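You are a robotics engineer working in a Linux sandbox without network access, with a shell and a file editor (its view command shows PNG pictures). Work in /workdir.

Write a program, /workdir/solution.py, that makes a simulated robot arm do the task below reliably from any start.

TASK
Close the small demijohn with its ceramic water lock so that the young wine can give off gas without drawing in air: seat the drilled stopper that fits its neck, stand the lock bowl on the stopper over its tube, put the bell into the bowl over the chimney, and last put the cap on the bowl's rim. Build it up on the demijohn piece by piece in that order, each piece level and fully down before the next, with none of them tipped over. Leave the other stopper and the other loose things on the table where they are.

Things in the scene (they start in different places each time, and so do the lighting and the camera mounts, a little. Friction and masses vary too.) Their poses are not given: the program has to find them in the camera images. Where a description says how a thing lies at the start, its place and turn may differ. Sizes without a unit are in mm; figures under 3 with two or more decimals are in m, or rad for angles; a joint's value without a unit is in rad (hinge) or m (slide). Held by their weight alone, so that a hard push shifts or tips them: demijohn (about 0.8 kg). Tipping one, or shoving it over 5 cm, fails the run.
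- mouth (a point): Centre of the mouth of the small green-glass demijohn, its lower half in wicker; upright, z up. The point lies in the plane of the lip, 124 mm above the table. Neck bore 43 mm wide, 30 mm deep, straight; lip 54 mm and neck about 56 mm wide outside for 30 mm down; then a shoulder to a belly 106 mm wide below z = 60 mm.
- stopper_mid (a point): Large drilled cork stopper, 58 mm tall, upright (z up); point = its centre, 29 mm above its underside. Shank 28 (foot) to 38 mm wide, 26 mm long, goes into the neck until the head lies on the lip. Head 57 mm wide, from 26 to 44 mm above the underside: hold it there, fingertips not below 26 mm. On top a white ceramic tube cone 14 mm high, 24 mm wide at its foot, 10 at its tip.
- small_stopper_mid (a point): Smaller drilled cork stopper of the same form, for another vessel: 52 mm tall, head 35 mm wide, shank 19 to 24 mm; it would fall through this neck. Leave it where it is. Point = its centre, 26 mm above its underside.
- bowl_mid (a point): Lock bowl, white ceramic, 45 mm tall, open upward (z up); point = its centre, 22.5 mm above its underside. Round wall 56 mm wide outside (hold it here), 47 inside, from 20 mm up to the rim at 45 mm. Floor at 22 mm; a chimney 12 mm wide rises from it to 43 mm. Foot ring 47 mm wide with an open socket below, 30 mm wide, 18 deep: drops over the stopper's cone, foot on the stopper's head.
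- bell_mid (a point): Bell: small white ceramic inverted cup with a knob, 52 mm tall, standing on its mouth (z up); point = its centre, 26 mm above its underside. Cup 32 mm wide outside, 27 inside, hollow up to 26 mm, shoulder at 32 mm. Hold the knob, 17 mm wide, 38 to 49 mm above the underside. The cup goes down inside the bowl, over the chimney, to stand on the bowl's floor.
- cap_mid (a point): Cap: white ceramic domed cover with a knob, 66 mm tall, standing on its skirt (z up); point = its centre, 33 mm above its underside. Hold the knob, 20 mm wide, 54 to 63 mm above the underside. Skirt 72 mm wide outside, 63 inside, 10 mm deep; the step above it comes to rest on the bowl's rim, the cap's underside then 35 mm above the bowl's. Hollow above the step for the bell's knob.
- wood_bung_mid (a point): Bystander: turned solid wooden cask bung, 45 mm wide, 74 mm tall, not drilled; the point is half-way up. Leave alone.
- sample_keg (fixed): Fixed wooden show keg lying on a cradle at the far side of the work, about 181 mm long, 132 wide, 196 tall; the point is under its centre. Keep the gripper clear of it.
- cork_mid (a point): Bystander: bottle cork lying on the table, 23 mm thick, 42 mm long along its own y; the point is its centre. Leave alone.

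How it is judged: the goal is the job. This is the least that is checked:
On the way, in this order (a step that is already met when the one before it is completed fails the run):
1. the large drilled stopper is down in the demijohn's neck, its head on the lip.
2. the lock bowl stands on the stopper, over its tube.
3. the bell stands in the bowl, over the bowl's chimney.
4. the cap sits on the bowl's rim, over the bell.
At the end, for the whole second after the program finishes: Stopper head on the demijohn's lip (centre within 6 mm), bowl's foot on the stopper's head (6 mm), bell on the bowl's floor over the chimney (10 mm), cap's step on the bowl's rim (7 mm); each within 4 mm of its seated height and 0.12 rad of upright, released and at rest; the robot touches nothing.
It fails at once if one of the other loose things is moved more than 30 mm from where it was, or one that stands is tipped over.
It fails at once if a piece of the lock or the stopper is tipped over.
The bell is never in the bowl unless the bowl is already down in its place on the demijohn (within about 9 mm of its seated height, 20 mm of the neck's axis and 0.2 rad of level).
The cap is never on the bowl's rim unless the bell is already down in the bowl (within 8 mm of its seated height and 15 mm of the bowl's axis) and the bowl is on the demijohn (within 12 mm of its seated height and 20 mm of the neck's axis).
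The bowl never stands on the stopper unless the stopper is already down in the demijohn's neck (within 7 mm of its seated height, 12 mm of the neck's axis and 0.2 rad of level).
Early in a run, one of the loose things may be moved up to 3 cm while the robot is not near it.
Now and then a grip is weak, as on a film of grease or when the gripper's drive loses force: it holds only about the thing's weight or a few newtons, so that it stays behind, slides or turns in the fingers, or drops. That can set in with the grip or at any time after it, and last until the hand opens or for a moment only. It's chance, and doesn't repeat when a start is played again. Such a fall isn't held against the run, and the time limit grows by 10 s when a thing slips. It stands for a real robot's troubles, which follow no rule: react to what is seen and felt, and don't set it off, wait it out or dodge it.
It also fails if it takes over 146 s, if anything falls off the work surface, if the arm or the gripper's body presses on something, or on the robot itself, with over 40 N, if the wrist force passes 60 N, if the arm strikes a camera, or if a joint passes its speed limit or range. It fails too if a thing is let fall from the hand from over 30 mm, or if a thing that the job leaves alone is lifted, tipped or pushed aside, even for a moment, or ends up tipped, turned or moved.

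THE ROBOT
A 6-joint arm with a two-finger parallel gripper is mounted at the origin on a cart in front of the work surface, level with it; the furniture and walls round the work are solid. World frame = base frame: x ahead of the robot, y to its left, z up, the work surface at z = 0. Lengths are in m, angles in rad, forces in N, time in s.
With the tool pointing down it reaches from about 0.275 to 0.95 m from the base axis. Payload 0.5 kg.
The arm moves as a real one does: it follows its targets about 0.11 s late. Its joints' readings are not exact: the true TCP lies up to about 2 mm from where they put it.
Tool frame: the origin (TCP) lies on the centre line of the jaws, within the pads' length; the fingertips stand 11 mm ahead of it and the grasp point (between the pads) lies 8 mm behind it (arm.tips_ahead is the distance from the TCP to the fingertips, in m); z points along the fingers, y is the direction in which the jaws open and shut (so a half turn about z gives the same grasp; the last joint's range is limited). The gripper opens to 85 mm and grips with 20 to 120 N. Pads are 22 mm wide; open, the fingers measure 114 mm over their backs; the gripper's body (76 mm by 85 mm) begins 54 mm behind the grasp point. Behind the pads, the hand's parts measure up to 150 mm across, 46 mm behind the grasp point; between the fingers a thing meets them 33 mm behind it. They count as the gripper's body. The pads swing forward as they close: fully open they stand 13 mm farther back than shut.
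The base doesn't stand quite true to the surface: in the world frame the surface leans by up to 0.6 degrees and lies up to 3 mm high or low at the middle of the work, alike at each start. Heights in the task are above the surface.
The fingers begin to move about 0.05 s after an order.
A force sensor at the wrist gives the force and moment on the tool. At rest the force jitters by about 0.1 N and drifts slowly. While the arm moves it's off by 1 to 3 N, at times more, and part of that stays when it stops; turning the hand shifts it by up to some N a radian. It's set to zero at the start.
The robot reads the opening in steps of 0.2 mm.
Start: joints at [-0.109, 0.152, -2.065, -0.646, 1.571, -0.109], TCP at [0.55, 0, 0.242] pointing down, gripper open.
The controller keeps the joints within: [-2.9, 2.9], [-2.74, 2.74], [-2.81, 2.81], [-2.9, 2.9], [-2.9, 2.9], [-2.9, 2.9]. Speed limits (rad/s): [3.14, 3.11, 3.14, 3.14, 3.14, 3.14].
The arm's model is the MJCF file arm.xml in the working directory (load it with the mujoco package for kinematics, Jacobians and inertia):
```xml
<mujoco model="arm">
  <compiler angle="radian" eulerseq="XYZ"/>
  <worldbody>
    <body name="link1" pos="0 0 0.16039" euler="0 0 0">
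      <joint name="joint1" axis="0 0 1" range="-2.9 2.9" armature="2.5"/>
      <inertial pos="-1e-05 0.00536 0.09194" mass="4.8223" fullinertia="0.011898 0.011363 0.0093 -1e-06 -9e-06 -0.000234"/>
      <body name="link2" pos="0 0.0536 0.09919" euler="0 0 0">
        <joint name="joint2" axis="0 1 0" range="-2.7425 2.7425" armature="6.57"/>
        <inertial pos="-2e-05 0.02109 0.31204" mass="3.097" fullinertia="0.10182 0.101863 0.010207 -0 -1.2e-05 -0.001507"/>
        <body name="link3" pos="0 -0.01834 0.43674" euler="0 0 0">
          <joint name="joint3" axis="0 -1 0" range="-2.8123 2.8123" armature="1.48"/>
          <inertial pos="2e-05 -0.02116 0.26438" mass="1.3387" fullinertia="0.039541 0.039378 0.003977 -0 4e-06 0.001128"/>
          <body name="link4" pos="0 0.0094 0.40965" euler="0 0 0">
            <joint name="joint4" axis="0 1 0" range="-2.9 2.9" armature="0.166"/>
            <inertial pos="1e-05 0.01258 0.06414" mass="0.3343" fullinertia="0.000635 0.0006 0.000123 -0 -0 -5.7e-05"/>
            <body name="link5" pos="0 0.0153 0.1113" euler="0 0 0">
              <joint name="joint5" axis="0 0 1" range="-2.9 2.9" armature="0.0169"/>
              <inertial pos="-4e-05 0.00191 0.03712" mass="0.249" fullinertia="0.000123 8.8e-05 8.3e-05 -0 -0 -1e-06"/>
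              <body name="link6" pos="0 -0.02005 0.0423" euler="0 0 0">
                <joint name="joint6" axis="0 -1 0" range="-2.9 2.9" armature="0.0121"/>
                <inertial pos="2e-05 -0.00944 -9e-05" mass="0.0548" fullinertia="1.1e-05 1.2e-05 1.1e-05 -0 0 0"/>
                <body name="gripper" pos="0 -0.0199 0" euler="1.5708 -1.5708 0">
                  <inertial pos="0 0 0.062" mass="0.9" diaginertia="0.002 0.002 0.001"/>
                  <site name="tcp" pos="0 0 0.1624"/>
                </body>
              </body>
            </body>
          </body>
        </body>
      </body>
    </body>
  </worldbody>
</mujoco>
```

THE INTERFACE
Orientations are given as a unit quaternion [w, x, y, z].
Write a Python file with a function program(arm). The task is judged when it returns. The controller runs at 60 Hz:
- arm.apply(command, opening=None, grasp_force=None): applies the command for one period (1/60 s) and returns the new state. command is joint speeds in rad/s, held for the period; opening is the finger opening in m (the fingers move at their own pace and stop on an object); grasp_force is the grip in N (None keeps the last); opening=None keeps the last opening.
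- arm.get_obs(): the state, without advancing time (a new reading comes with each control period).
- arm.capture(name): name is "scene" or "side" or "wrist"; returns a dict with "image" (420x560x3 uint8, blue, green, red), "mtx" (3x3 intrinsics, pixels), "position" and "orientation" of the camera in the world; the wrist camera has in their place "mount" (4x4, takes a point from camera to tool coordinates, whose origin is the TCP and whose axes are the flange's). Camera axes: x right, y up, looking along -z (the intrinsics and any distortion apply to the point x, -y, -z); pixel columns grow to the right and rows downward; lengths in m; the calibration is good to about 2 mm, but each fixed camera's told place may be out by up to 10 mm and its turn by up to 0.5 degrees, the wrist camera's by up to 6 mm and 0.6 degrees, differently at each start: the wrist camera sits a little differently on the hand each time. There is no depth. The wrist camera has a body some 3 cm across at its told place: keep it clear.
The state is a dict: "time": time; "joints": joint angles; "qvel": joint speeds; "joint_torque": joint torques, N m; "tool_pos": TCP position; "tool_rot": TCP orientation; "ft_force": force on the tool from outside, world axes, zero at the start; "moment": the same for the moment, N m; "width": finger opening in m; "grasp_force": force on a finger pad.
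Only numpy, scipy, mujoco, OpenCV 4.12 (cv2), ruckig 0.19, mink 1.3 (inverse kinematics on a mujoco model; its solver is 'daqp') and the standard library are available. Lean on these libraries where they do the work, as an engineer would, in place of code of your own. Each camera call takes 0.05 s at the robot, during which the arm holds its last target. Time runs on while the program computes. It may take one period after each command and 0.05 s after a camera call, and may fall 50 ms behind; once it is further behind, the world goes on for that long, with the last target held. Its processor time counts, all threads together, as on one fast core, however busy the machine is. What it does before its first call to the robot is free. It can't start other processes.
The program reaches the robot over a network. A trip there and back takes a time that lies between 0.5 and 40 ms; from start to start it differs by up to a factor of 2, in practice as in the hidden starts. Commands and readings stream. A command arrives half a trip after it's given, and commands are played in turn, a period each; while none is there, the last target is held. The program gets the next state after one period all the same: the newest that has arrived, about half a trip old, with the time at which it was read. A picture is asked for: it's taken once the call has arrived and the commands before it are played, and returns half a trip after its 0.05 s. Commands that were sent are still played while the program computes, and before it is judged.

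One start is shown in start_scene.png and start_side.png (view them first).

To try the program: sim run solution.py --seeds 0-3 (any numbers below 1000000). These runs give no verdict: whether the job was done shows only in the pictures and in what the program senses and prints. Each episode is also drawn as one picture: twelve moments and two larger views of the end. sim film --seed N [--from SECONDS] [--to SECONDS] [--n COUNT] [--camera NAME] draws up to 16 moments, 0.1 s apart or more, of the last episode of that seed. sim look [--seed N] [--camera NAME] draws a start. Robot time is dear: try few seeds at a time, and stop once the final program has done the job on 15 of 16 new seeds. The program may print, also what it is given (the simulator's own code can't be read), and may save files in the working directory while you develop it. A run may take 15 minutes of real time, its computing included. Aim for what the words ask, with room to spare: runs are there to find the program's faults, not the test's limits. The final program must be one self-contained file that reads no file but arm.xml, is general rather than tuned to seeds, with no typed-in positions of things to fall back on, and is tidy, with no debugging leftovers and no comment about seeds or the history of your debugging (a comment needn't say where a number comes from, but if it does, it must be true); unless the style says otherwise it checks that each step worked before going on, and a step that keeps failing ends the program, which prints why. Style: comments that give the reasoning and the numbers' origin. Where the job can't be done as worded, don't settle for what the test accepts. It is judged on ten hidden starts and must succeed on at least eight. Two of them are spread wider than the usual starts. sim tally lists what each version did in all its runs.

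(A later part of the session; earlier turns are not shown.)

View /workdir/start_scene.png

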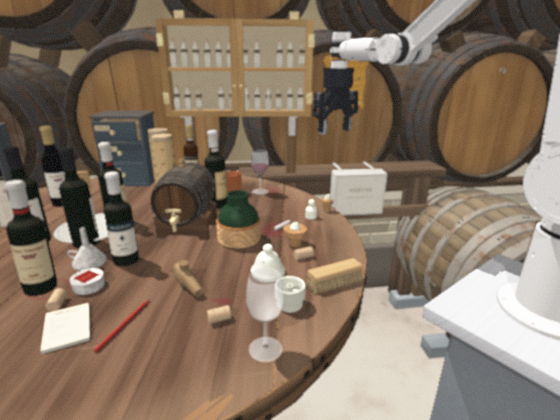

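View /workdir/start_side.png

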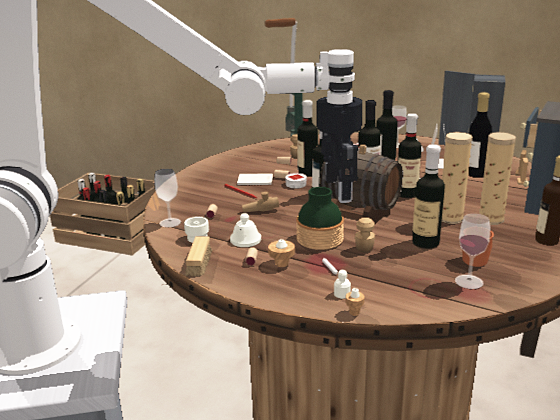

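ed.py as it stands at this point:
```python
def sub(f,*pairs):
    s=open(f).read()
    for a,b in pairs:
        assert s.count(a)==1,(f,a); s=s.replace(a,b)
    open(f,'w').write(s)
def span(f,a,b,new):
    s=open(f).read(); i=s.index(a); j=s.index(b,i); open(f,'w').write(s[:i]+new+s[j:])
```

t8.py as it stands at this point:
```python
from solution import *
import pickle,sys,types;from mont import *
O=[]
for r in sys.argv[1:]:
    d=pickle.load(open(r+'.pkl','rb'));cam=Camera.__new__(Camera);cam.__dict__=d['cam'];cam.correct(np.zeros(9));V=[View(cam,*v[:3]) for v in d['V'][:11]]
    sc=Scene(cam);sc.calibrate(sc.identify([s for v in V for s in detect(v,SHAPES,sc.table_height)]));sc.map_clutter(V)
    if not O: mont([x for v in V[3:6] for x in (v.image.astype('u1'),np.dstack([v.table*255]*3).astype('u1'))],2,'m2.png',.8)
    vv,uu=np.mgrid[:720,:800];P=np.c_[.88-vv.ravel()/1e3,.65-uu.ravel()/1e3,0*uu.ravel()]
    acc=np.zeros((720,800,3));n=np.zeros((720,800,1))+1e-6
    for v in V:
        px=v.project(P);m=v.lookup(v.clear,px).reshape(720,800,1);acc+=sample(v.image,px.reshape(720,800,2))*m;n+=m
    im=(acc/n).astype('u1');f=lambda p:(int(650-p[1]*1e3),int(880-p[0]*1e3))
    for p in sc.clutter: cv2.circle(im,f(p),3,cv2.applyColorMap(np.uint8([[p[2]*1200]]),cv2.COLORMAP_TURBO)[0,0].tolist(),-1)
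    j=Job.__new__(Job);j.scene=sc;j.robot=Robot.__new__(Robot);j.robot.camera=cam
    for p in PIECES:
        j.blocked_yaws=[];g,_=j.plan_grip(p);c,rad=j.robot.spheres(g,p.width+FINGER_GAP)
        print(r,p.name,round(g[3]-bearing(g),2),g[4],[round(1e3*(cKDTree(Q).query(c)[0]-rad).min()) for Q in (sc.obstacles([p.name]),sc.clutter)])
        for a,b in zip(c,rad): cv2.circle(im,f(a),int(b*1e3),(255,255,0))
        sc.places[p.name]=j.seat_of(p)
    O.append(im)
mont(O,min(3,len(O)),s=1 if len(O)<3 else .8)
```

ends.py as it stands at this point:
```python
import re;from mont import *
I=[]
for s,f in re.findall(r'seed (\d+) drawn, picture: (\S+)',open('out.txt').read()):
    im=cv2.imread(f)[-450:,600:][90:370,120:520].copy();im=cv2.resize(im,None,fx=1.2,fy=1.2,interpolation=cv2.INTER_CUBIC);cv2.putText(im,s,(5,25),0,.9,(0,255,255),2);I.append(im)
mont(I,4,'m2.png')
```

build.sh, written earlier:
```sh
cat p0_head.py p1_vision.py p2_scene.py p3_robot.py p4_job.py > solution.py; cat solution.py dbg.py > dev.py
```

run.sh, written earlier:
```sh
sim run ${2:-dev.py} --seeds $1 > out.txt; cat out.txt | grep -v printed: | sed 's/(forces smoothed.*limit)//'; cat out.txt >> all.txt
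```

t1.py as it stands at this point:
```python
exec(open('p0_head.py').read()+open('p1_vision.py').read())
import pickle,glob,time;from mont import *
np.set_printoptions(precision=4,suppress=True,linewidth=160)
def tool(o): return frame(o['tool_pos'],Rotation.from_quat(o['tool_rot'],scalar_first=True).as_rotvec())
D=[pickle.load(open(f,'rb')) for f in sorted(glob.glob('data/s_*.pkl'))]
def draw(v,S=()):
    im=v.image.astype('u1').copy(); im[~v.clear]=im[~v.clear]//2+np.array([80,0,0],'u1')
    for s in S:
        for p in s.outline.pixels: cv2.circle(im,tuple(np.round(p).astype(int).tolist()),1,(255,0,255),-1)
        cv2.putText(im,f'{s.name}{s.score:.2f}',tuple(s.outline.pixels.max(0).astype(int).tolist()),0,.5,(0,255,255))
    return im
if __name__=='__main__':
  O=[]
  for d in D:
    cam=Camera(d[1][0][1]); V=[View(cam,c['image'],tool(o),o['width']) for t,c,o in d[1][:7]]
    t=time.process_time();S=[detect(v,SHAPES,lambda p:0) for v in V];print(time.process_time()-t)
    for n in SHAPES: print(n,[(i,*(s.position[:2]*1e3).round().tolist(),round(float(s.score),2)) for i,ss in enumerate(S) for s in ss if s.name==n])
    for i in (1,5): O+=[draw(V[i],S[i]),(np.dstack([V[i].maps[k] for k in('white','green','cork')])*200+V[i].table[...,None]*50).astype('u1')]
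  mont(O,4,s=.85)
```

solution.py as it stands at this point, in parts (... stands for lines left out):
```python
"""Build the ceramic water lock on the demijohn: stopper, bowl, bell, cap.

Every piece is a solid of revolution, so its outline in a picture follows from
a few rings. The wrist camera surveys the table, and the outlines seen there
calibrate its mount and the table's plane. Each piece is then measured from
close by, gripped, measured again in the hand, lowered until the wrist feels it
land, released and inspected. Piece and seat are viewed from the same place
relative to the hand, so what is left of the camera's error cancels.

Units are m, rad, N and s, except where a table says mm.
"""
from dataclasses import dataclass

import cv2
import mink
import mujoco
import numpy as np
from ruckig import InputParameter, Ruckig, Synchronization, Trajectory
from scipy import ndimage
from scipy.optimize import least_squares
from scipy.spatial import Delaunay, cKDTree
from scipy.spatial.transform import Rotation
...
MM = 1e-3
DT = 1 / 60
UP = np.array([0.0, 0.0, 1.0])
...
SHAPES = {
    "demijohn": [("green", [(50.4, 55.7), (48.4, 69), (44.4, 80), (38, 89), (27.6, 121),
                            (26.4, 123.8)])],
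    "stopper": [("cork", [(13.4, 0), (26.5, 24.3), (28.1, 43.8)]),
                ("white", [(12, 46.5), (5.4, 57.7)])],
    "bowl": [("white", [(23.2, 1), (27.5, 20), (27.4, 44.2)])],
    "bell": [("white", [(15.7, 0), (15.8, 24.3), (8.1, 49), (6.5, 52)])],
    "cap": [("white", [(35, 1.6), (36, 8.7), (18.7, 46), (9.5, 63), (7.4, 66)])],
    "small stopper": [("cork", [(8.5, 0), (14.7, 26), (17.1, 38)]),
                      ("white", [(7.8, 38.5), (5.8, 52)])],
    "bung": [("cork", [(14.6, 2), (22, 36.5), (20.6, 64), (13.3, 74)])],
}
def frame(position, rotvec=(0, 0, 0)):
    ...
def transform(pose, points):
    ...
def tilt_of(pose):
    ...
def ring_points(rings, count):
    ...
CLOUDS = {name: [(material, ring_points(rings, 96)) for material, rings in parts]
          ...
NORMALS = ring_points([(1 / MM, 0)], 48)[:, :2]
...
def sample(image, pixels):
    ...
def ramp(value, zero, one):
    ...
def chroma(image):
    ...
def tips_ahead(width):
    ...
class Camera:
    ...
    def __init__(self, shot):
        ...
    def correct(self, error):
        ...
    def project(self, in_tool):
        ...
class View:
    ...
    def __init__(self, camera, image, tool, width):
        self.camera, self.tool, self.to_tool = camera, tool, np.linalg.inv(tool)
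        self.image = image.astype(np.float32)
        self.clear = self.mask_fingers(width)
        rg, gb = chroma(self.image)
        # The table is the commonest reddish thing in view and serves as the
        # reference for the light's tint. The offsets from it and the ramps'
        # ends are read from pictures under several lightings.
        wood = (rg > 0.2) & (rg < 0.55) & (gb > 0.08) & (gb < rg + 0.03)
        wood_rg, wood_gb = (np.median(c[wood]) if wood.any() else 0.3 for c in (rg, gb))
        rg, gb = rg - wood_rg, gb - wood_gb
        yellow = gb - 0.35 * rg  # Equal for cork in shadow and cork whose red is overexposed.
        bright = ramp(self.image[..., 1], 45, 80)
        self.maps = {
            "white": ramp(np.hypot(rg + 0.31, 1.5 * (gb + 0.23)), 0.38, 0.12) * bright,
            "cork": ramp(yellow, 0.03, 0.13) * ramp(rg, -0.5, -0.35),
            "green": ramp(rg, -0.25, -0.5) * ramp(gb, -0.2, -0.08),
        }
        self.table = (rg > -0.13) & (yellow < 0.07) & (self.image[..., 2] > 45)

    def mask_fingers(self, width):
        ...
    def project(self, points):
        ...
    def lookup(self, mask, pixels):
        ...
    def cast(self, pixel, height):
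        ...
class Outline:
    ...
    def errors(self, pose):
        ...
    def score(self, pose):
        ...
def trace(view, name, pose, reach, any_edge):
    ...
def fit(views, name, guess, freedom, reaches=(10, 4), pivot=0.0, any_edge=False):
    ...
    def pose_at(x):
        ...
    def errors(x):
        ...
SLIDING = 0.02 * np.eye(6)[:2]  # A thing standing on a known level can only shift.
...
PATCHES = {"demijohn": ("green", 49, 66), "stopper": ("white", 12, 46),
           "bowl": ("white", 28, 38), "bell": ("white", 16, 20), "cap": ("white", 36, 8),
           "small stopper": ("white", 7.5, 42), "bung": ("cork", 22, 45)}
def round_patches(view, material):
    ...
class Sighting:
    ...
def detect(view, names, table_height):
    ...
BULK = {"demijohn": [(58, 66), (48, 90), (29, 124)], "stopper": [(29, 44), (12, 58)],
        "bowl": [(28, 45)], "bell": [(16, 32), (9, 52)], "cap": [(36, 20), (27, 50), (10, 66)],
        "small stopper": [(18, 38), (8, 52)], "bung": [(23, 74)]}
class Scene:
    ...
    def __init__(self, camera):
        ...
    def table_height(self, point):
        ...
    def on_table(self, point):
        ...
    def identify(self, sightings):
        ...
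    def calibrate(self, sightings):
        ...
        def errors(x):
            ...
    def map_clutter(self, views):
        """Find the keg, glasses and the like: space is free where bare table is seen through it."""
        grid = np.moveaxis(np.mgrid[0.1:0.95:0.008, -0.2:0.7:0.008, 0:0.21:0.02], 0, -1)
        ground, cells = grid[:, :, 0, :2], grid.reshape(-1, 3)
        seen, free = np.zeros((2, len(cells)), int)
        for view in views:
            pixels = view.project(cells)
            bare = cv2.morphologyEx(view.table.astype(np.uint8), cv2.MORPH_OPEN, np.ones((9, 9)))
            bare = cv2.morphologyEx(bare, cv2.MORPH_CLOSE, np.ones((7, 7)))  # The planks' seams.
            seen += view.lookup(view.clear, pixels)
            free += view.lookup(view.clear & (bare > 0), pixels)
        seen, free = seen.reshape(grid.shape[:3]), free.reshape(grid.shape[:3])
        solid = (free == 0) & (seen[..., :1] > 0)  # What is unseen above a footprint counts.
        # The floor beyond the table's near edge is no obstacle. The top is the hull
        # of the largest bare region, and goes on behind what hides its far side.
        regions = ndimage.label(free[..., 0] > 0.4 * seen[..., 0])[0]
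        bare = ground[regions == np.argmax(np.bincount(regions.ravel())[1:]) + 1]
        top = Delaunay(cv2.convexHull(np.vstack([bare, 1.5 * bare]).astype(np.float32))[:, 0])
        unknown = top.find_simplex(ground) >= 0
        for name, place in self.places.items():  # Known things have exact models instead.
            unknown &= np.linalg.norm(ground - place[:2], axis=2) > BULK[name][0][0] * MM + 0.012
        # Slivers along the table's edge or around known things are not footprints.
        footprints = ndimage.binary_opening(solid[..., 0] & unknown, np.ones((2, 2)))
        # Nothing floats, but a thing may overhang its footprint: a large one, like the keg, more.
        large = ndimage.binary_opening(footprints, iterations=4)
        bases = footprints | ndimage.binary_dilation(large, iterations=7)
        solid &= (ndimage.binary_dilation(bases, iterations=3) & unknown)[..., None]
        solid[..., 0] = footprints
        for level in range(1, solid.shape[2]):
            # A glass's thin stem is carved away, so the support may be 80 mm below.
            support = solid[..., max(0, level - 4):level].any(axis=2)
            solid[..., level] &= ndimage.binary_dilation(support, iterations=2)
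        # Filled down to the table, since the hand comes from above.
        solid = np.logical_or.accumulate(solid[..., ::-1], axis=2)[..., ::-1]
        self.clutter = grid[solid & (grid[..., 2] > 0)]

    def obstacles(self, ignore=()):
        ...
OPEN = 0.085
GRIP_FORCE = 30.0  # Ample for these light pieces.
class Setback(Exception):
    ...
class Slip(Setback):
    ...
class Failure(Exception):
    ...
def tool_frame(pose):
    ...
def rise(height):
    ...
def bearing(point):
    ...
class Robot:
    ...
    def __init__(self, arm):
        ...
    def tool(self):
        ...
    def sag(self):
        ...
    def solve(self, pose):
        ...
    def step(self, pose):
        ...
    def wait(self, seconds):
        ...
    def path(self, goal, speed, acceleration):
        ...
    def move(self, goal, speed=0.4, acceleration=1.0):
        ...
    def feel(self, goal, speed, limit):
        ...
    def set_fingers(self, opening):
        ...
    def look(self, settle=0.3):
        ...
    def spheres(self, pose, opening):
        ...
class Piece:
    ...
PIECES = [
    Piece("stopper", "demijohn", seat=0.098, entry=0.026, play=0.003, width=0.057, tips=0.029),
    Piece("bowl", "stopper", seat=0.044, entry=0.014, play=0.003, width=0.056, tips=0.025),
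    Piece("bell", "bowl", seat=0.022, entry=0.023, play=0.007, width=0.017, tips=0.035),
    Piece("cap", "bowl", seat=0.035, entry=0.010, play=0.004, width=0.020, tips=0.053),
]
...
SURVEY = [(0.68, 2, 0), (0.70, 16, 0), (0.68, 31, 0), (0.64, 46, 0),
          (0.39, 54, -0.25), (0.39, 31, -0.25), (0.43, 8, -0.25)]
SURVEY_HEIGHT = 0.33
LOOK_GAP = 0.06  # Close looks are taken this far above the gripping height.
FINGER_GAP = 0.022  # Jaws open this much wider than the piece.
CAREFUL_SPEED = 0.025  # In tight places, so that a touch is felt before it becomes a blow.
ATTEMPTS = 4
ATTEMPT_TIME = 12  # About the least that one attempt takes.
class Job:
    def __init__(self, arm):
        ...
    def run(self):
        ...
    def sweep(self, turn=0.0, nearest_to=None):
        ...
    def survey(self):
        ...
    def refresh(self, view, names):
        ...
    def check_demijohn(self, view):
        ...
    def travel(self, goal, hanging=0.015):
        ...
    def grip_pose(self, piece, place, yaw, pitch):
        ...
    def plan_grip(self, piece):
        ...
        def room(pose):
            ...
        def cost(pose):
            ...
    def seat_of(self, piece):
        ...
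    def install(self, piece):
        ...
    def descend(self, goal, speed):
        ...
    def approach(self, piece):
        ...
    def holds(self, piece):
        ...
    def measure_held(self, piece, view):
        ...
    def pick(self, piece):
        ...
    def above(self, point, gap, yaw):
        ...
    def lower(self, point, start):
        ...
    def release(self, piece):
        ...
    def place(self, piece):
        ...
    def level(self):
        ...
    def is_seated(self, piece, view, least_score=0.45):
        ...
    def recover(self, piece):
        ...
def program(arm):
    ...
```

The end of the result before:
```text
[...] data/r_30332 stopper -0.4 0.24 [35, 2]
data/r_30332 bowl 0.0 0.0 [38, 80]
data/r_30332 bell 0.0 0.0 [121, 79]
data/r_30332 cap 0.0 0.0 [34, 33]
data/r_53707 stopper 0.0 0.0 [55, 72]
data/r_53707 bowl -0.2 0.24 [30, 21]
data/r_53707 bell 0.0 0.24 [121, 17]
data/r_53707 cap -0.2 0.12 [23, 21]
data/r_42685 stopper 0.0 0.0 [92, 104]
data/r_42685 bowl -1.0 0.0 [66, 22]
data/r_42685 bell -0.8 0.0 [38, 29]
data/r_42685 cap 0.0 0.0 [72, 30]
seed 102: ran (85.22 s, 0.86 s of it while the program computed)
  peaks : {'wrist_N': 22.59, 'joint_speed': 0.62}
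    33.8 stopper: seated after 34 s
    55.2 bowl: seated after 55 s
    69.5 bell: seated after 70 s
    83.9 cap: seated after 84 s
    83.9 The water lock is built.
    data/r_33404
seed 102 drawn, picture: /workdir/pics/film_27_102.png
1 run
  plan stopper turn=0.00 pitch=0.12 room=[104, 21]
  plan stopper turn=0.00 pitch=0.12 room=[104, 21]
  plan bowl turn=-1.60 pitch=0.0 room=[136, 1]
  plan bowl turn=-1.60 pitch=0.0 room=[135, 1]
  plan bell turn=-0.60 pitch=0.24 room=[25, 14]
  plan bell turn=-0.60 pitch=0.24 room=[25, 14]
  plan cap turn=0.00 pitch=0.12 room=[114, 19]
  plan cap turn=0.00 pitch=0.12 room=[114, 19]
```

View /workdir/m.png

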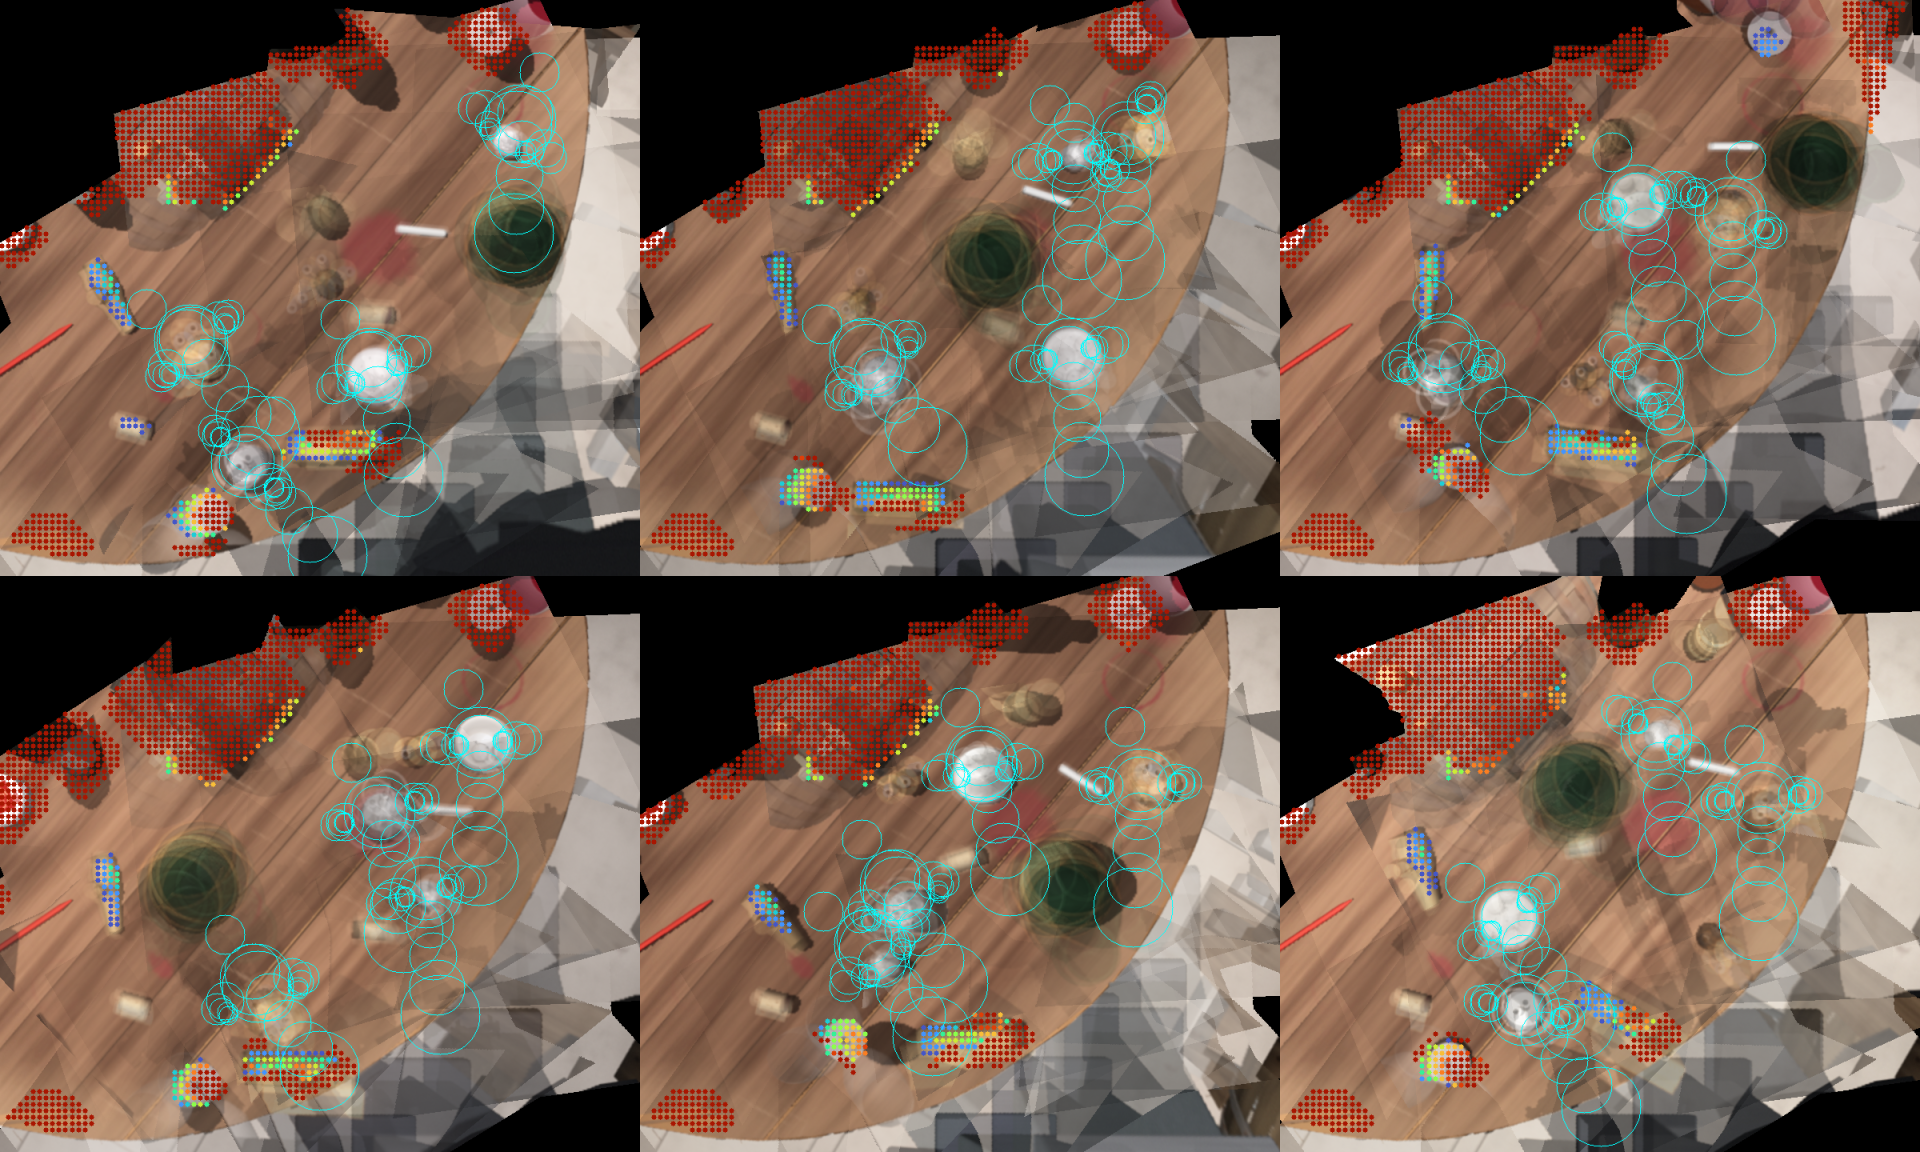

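```bash
cd /workdir; python - <<'E'
from ed import *
sub('p1_vision.py',('(self.image[..., 2] > 45)\n','(self.image[..., 2] > 45)\n        self.wine = rg > 0.15\n'))
sub('p2_scene.py',('''            free += view.lookup(view.clear & (bare > 0), pixels)
''','''            # Wine may be a stain or fill a glass, so it says nothing of the space above the table.
            doubtful = view.lookup(view.wine, pixels) & (cells[:, 2] > 0)
            free += view.lookup(view.clear & (bare > 0), pixels) & ~doubtful
'''))
E
sh build.sh; awk 'length>100' solution.py; python t8.py data/r_77663; sh run.sh 200-207 solution.py; python ends.py
```

View /workdir/m2.png

View /workdir/m.png

```text
data/r_77663 stopper -0.6 0.0 [32, 108]
data/r_77663 bowl -0.8 0.24 [96, 23]
data/r_77663 bell -1.4 0.12 [23, 23]
data/r_77663 cap 0.0 0.0 [52, 27]
seed 200: ran (85.64 s, 1.27 s of it while the program computed)
  peaks : {'wrist_N': 13.43, 'joint_speed': 0.6}
    stopper: seated after 33 s
    bowl: seated after 56 s
    bell: seated after 70 s
    cap: seated after 84 s
    The water lock is built.
seed 201: ran (75.12 s, 1.31 s of it while the program computed)
  peaks : {'wrist_N': 21.27, 'joint_speed': 0.65}
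    stopper: seated after 32 s
    bowl: seated after 46 s
    bell: seated after 60 s
    cap: seated after 74 s
    The water lock is built.
seed 202: ran (78.79 s, 1.15 s of it while the program computed)
  peaks : {'wrist_N': 12.38, 'joint_speed': 0.64}
    stopper: seated after 35 s
    bowl: seated after 49 s
    bell: seated after 64 s
    cap: seated after 77 s
    The water lock is built.
seed 203: ran (76.15 s, 1.11 s of it while the program computed)
  peaks : {'wrist_N': 19.84, 'joint_speed': 0.58}
    stopper: seated after 32 s
    bowl: seated after 46 s
    bell: seated after 61 s
    cap: seated after 75 s
    The water lock is built.
seed 204: ran (81.02 s, 1.12 s of it while the program computed)
  peaks : {'wrist_N': 15.77, 'joint_speed': 0.72}
    stopper: seated after 32 s
    bowl: seated after 46 s
    bell: seated after 65 s
    cap: seated after 80 s
    The water lock is built.
seed 205: ran (88.4 s, 0.92 s of it while the program computed)
  peaks : {'wrist_N': 19.89, 'joint_speed': 0.69}
    stopper: seated after 34 s
    bowl: seated after 49 s
    bell: seated after 64 s
    cap: the grip is too weak
    cap: seated after 87 s
    The water lock is built.
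seed 206: ran (102.19 s, 1.07 s of it while the program computed)
  peaks : {'wrist_N': 16.48, 'joint_speed': 0.69}
    stopper: seated after 41 s
    bowl: the grip is too weak
    bowl: seated after 63 s
    bell: seated after 78 s
    cap: the grip is too weak
    cap: seated after 101 s
    The water lock is built.
seed 207: ran (83.58 s, 1.0 s of it while the program computed)
  peaks : {'wrist_N': 20.13, 'joint_speed': 0.6}
    stopper: seated after 32 s
    bowl: seated after 46 s
    bell: seated after 67 s
    cap: seated after 82 s
    The water lock is built.
seed 200 drawn, picture: /workdir/pics/film_35_200.png
seed 201 drawn, picture: /workdir/pics/film_35_201.png
seed 202 drawn, picture: /workdir/pics/film_35_202.png
seed 203 drawn, picture: /workdir/pics/film_35_203.png
seed 204 drawn, picture: /workdir/pics/film_35_204.png
seed 205 drawn, picture: /workdir/pics/film_35_205.png
seed 206 drawn, picture: /workdir/pics/film_35_206.png
seed 207 drawn, picture: /workdir/pics/film_35_207.png
8 run
```

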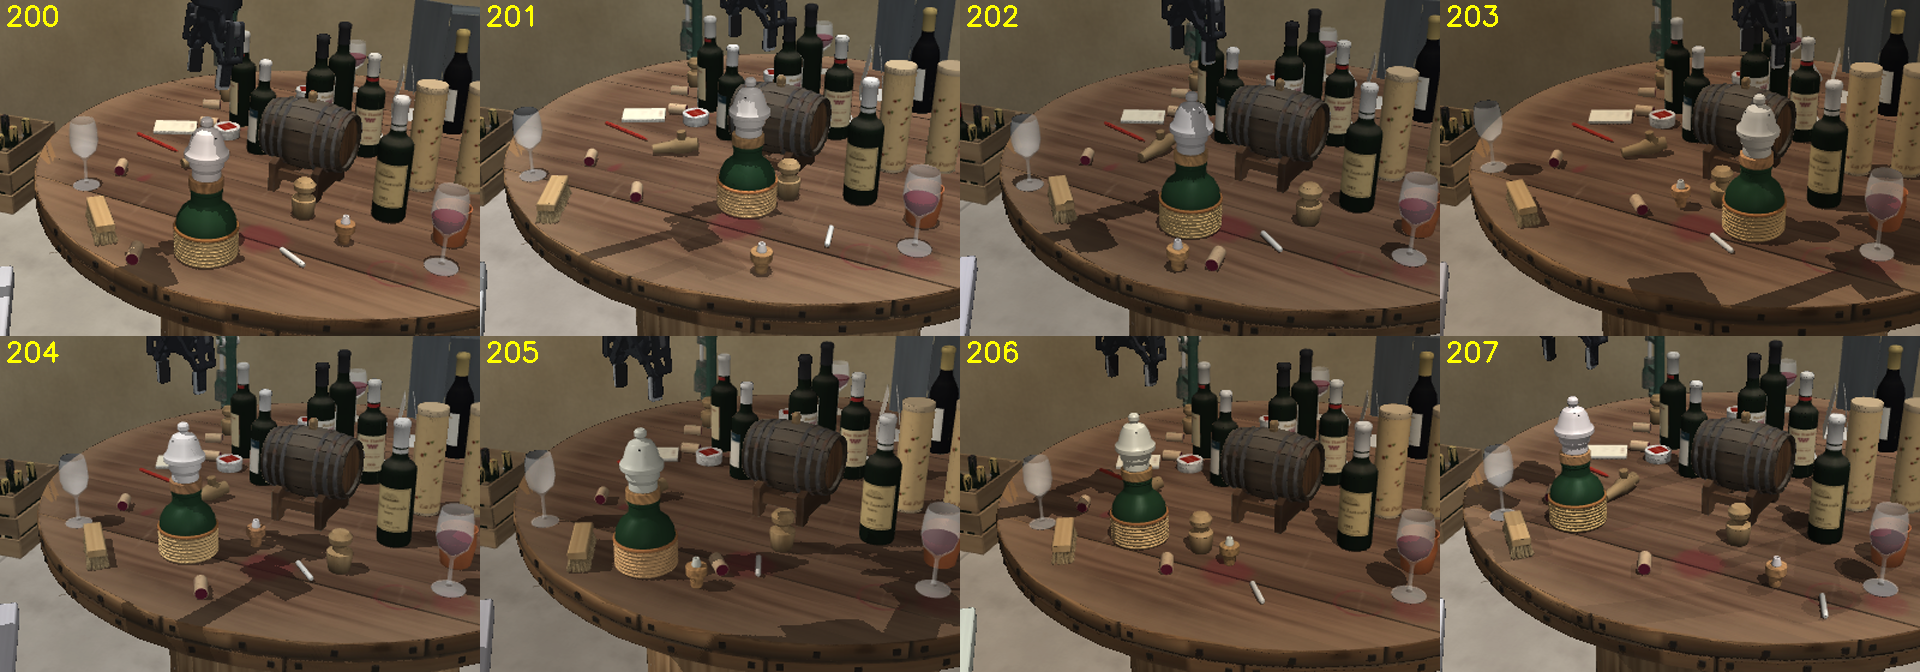

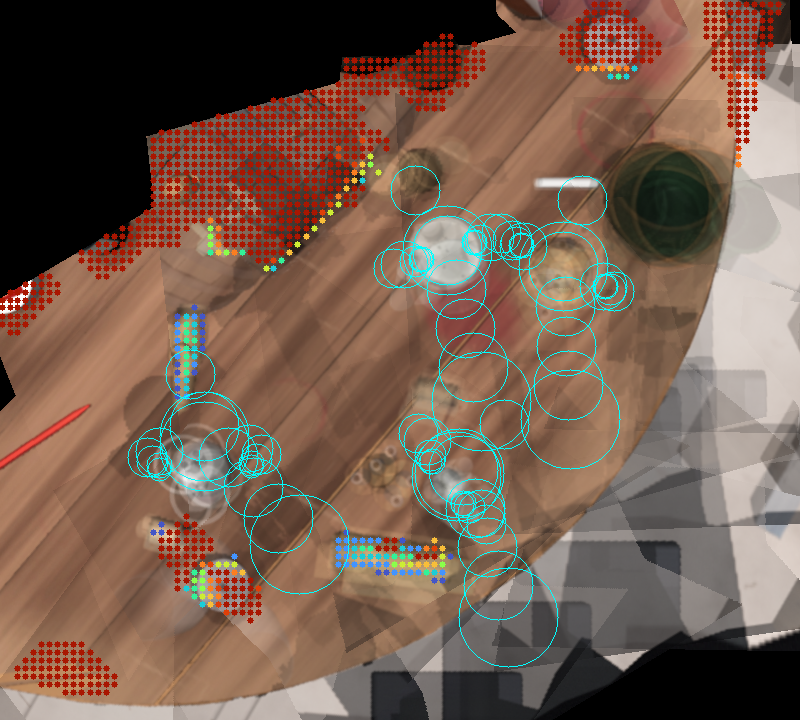

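```bash
cd /workdir; sh run.sh 208-215 solution.py; python ends.py
```

View /workdir/m2.png

```text
seed 208: ran (78.36 s, 1.13 s of it while the program computed)
  peaks : {'wrist_N': 21.84, 'joint_speed': 0.54}
    stopper: seated after 33 s
    bowl: seated after 47 s
    bell: seated after 62 s
    cap: seated after 77 s
    The water lock is built.
seed 209: ran (76.37 s, 1.05 s of it while the program computed)
  peaks : {'wrist_N': 14.56, 'joint_speed': 0.71}
    stopper: seated after 33 s
    bowl: seated after 46 s
    bell: seated after 61 s
    cap: seated after 75 s
    The water lock is built.
seed 210: ran (83.74 s, 0.66 s of it while the program computed)
  peaks : {'wrist_N': 19.91, 'joint_speed': 0.54}
    stopper: seated after 32 s
    bowl: seated after 52 s
    bell: seated after 67 s
    cap: seated after 82 s
    The water lock is built.
seed 211: ran (78.65 s, 1.23 s of it while the program computed)
  peaks : {'wrist_N': 13.64, 'joint_speed': 0.73}
    stopper: seated after 33 s
    bowl: seated after 48 s
    bell: seated after 63 s
    cap: seated after 77 s
    The water lock is built.
seed 212: ran (76.77 s, 1.17 s of it while the program computed)
  peaks : {'wrist_N': 21.37, 'joint_speed': 0.58}
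    stopper: seated after 32 s
    bowl: seated after 46 s
    bell: seated after 61 s
    cap: seated after 75 s
    The water lock is built.
seed 213: ran (75.96 s, 1.24 s of it while the program computed)
  peaks : {'wrist_N': 16.61, 'joint_speed': 0.66}
    stopper: seated after 32 s
    bowl: seated after 46 s
    bell: seated after 60 s
    cap: seated after 75 s
    The water lock is built.
seed 214: ran (75.93 s, 1.11 s of it while the program computed)
  peaks : {'wrist_N': 6.1, 'joint_speed': 0.59}
    stopper: seated after 33 s
    bowl: seated after 46 s
    bell: seated after 61 s
    cap: seated after 75 s
    The water lock is built.
seed 215: ran (57.87 s, 0.95 s of it while the program computed)
  peaks : {'wrist_N': 18.33, 'joint_speed': 0.59}
    stopper: seated after 32 s
    bowl: it does not look seated
    Stopped: the stopper is no longer seen on its seat.
seed 208 drawn, picture: /workdir/pics/film_43_208.png
seed 209 drawn, picture: /workdir/pics/film_43_209.png
seed 210 drawn, picture: /workdir/pics/film_43_210.png
seed 211 drawn, picture: /workdir/pics/film_43_211.png
seed 212 drawn, picture: /workdir/pics/film_43_212.png
seed 213 drawn, picture: /workdir/pics/film_43_213.png
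seed 214 drawn, picture: /workdir/pics/film_43_214.png
seed 215 drawn, picture: /workdir/pics/film_43_215.png
8 run
```

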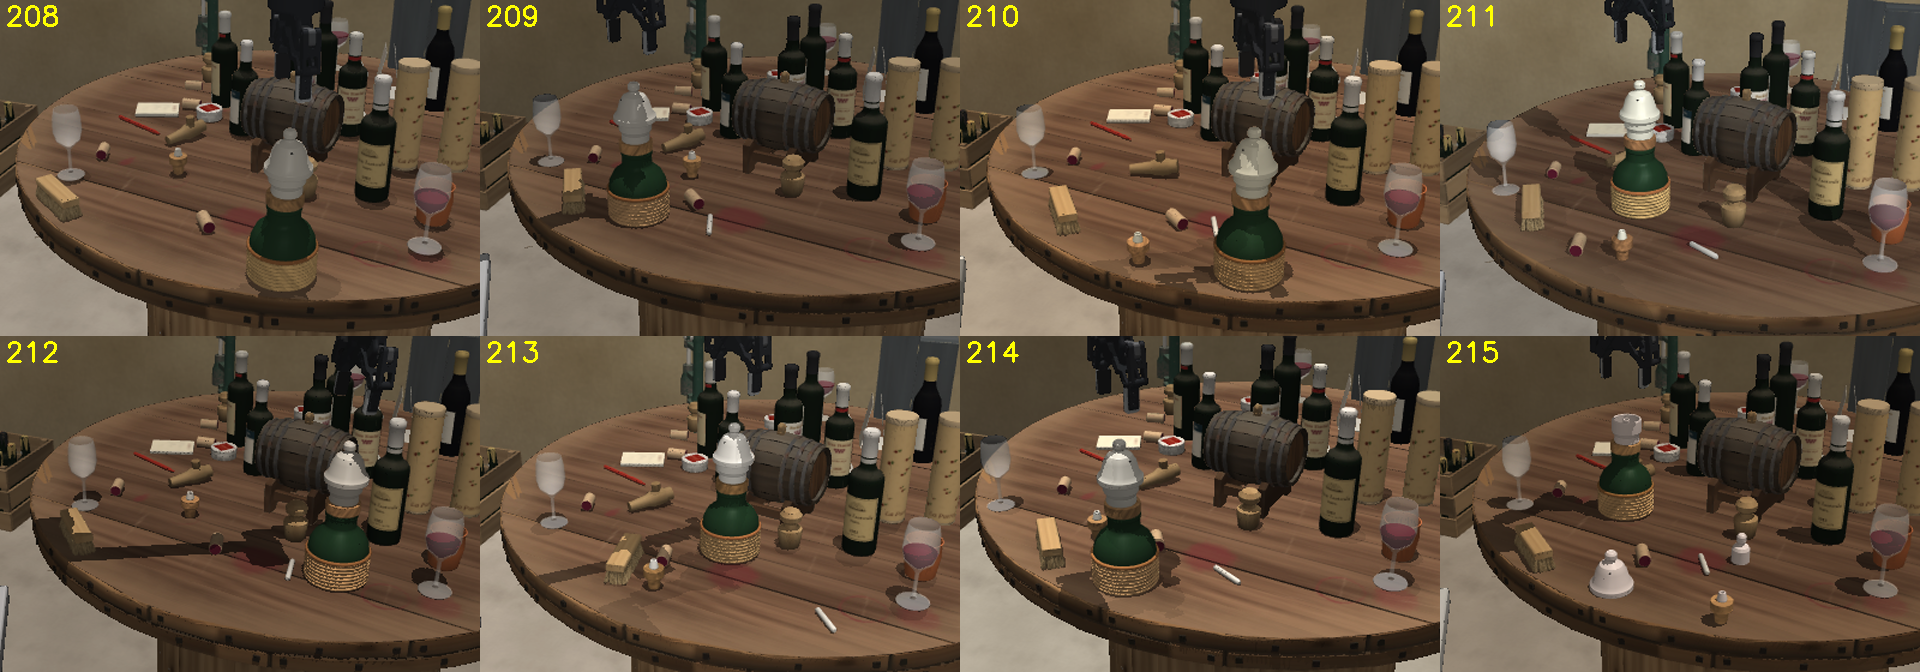

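```bash
cd /workdir; a=$(sim film --seed 215 --from 42 --to 57 --n 16 --camera wrist | grep -o '/workdir\S*png'); cp $a m.png; sim tally
```

View /workdir/m.png

View /workdir/pics/film_43_215.png

```text
version 1, probe.py: 1 runs, on seeds 1; peak wrist force 0 N, highest fall 0 mm, largest shift of a thing to be left alone 0 mm
version 2, probe.py: 4 runs, on seeds 1-4; peak wrist force 1 N, highest fall 0 mm, largest shift of a thing to be left alone 0 mm
version 3, dev.py: 1 runs, on seeds 1; peak wrist force 12 N, highest fall 0 mm, largest shift of a thing to be left alone 0 mm
version 4, dev.py: 4 runs, on seeds 2-5; peak wrist force 22 N, highest fall 0 mm, largest shift of a thing to be left alone 0 mm
version 5, dev.py: 6 runs, on seeds 5-10; peak wrist force 22 N, highest fall 0 mm, largest shift of a thing to be left alone 0 mm
version 6, inj.py: 1 runs, on seeds 10; peak wrist force 18 N, highest fall 5 mm, largest shift of a thing to be left alone 0 mm
version 7, solution.py: 8 runs, on seeds 100-107; peak wrist force 62 N, highest fall 0 mm, largest shift of a thing to be left alone 0 mm
version 8, sv.py: 1 runs, on seeds 102; peak wrist force 1 N, highest fall 0 mm, largest shift of a thing to be left alone 0 mm
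version 9, dev.py: 1 runs, on seeds 102; peak wrist force 23 N, highest fall 0 mm, largest shift of a thing to be left alone 0 mm
version 10, solution.py as it stands: 16 runs, on seeds 200-215; peak wrist force 22 N, highest fall 0 mm, largest shift of a thing to be left alone 0 mm
```

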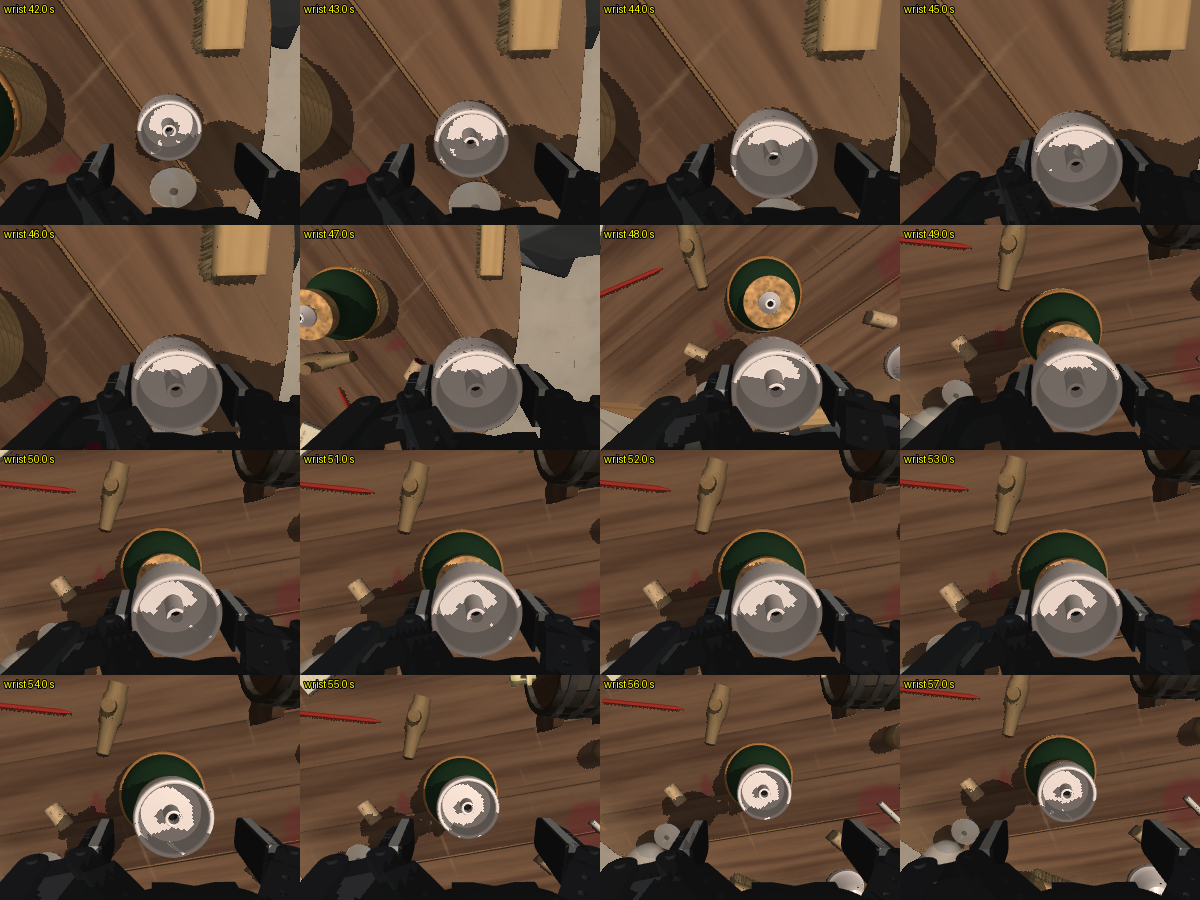

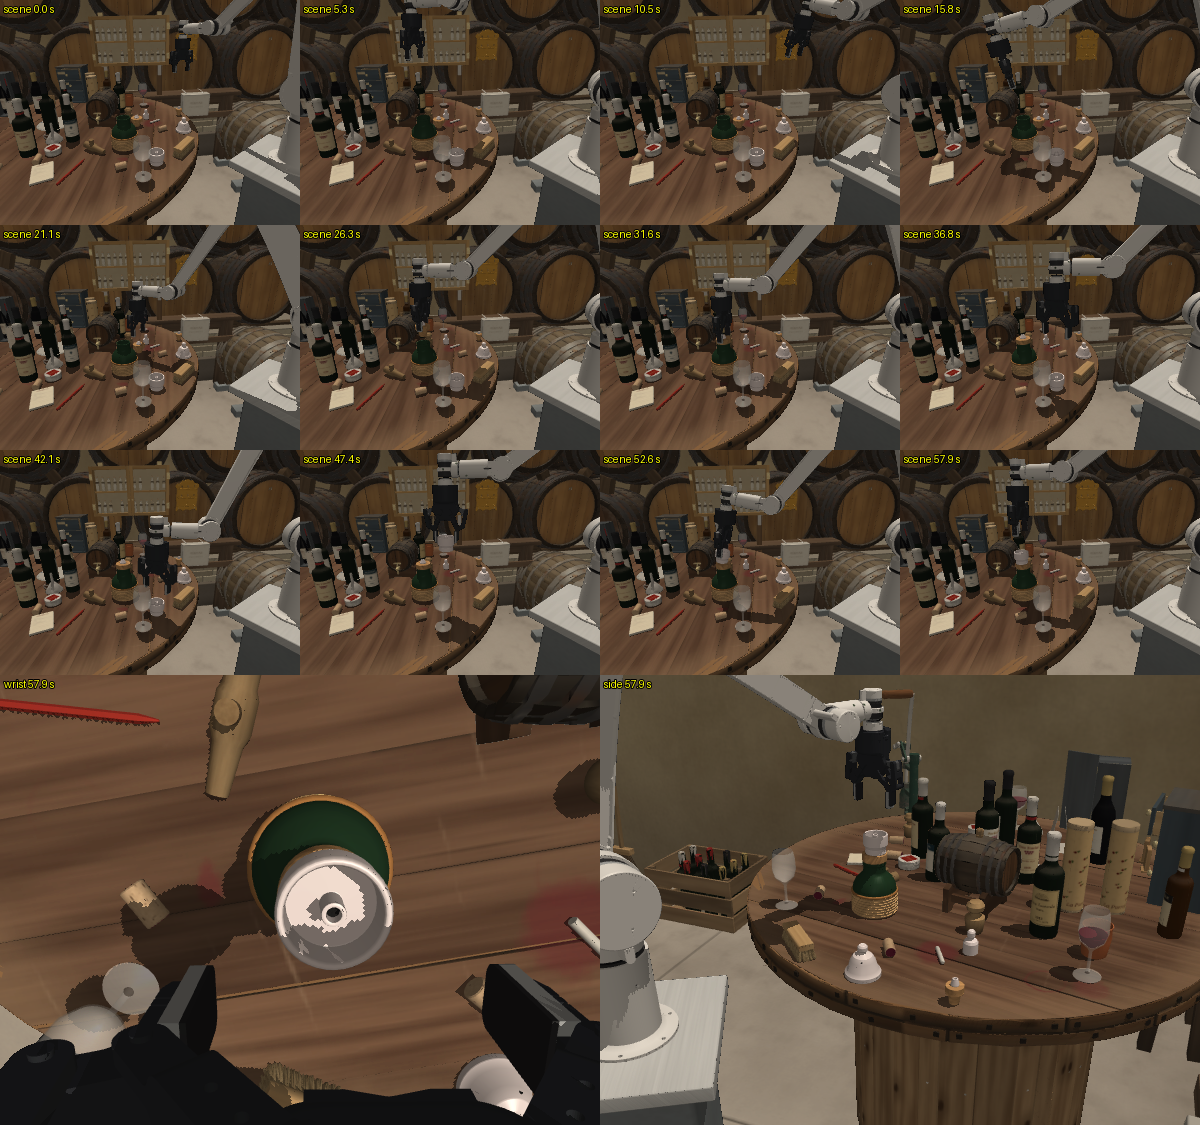

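```bash
cd /workdir; cp solution.py tested.py; python - <<'E'
from ed import *
import ast
sub('solution.py',(''' Piece and seat are viewed from the same place
relative to the hand, so what is left of the camera's error cancels.''',''))
a,b=[[ast.dump(n) for n in ast.parse(open(f).read()).body[1:]] for f in('solution.py','tested.py')];print('same code:',a==b)
E
grep -n -i -E 'seed|debug|pickle|imwrite|open\(' solution.py; head -12 solution.py; mkdir -p dev; for f in *; do case $f in solution.py|arm.xml|start_*|pics|dev) ;; *) mv $f dev/;; esac; done; python -B -c "import solution"; ls
```

```text
same code: True
"""Build the ceramic water lock on the demijohn: stopper, bowl, bell, cap.

Every piece is a solid of revolution, so its outline in a picture follows from
a few rings. The wrist camera surveys the table, and the outlines seen there
calibrate its mount and the table's plane. Each piece is then measured from
close by, gripped, measured again in the hand, lowered until the wrist feels it
land, released and inspected.

Units are m, rad, N and s, except where a table says mm.
"""
from dataclasses import dataclass

arm.xml
dev
pics
solution.py
start_scene.png
start_side.png
```

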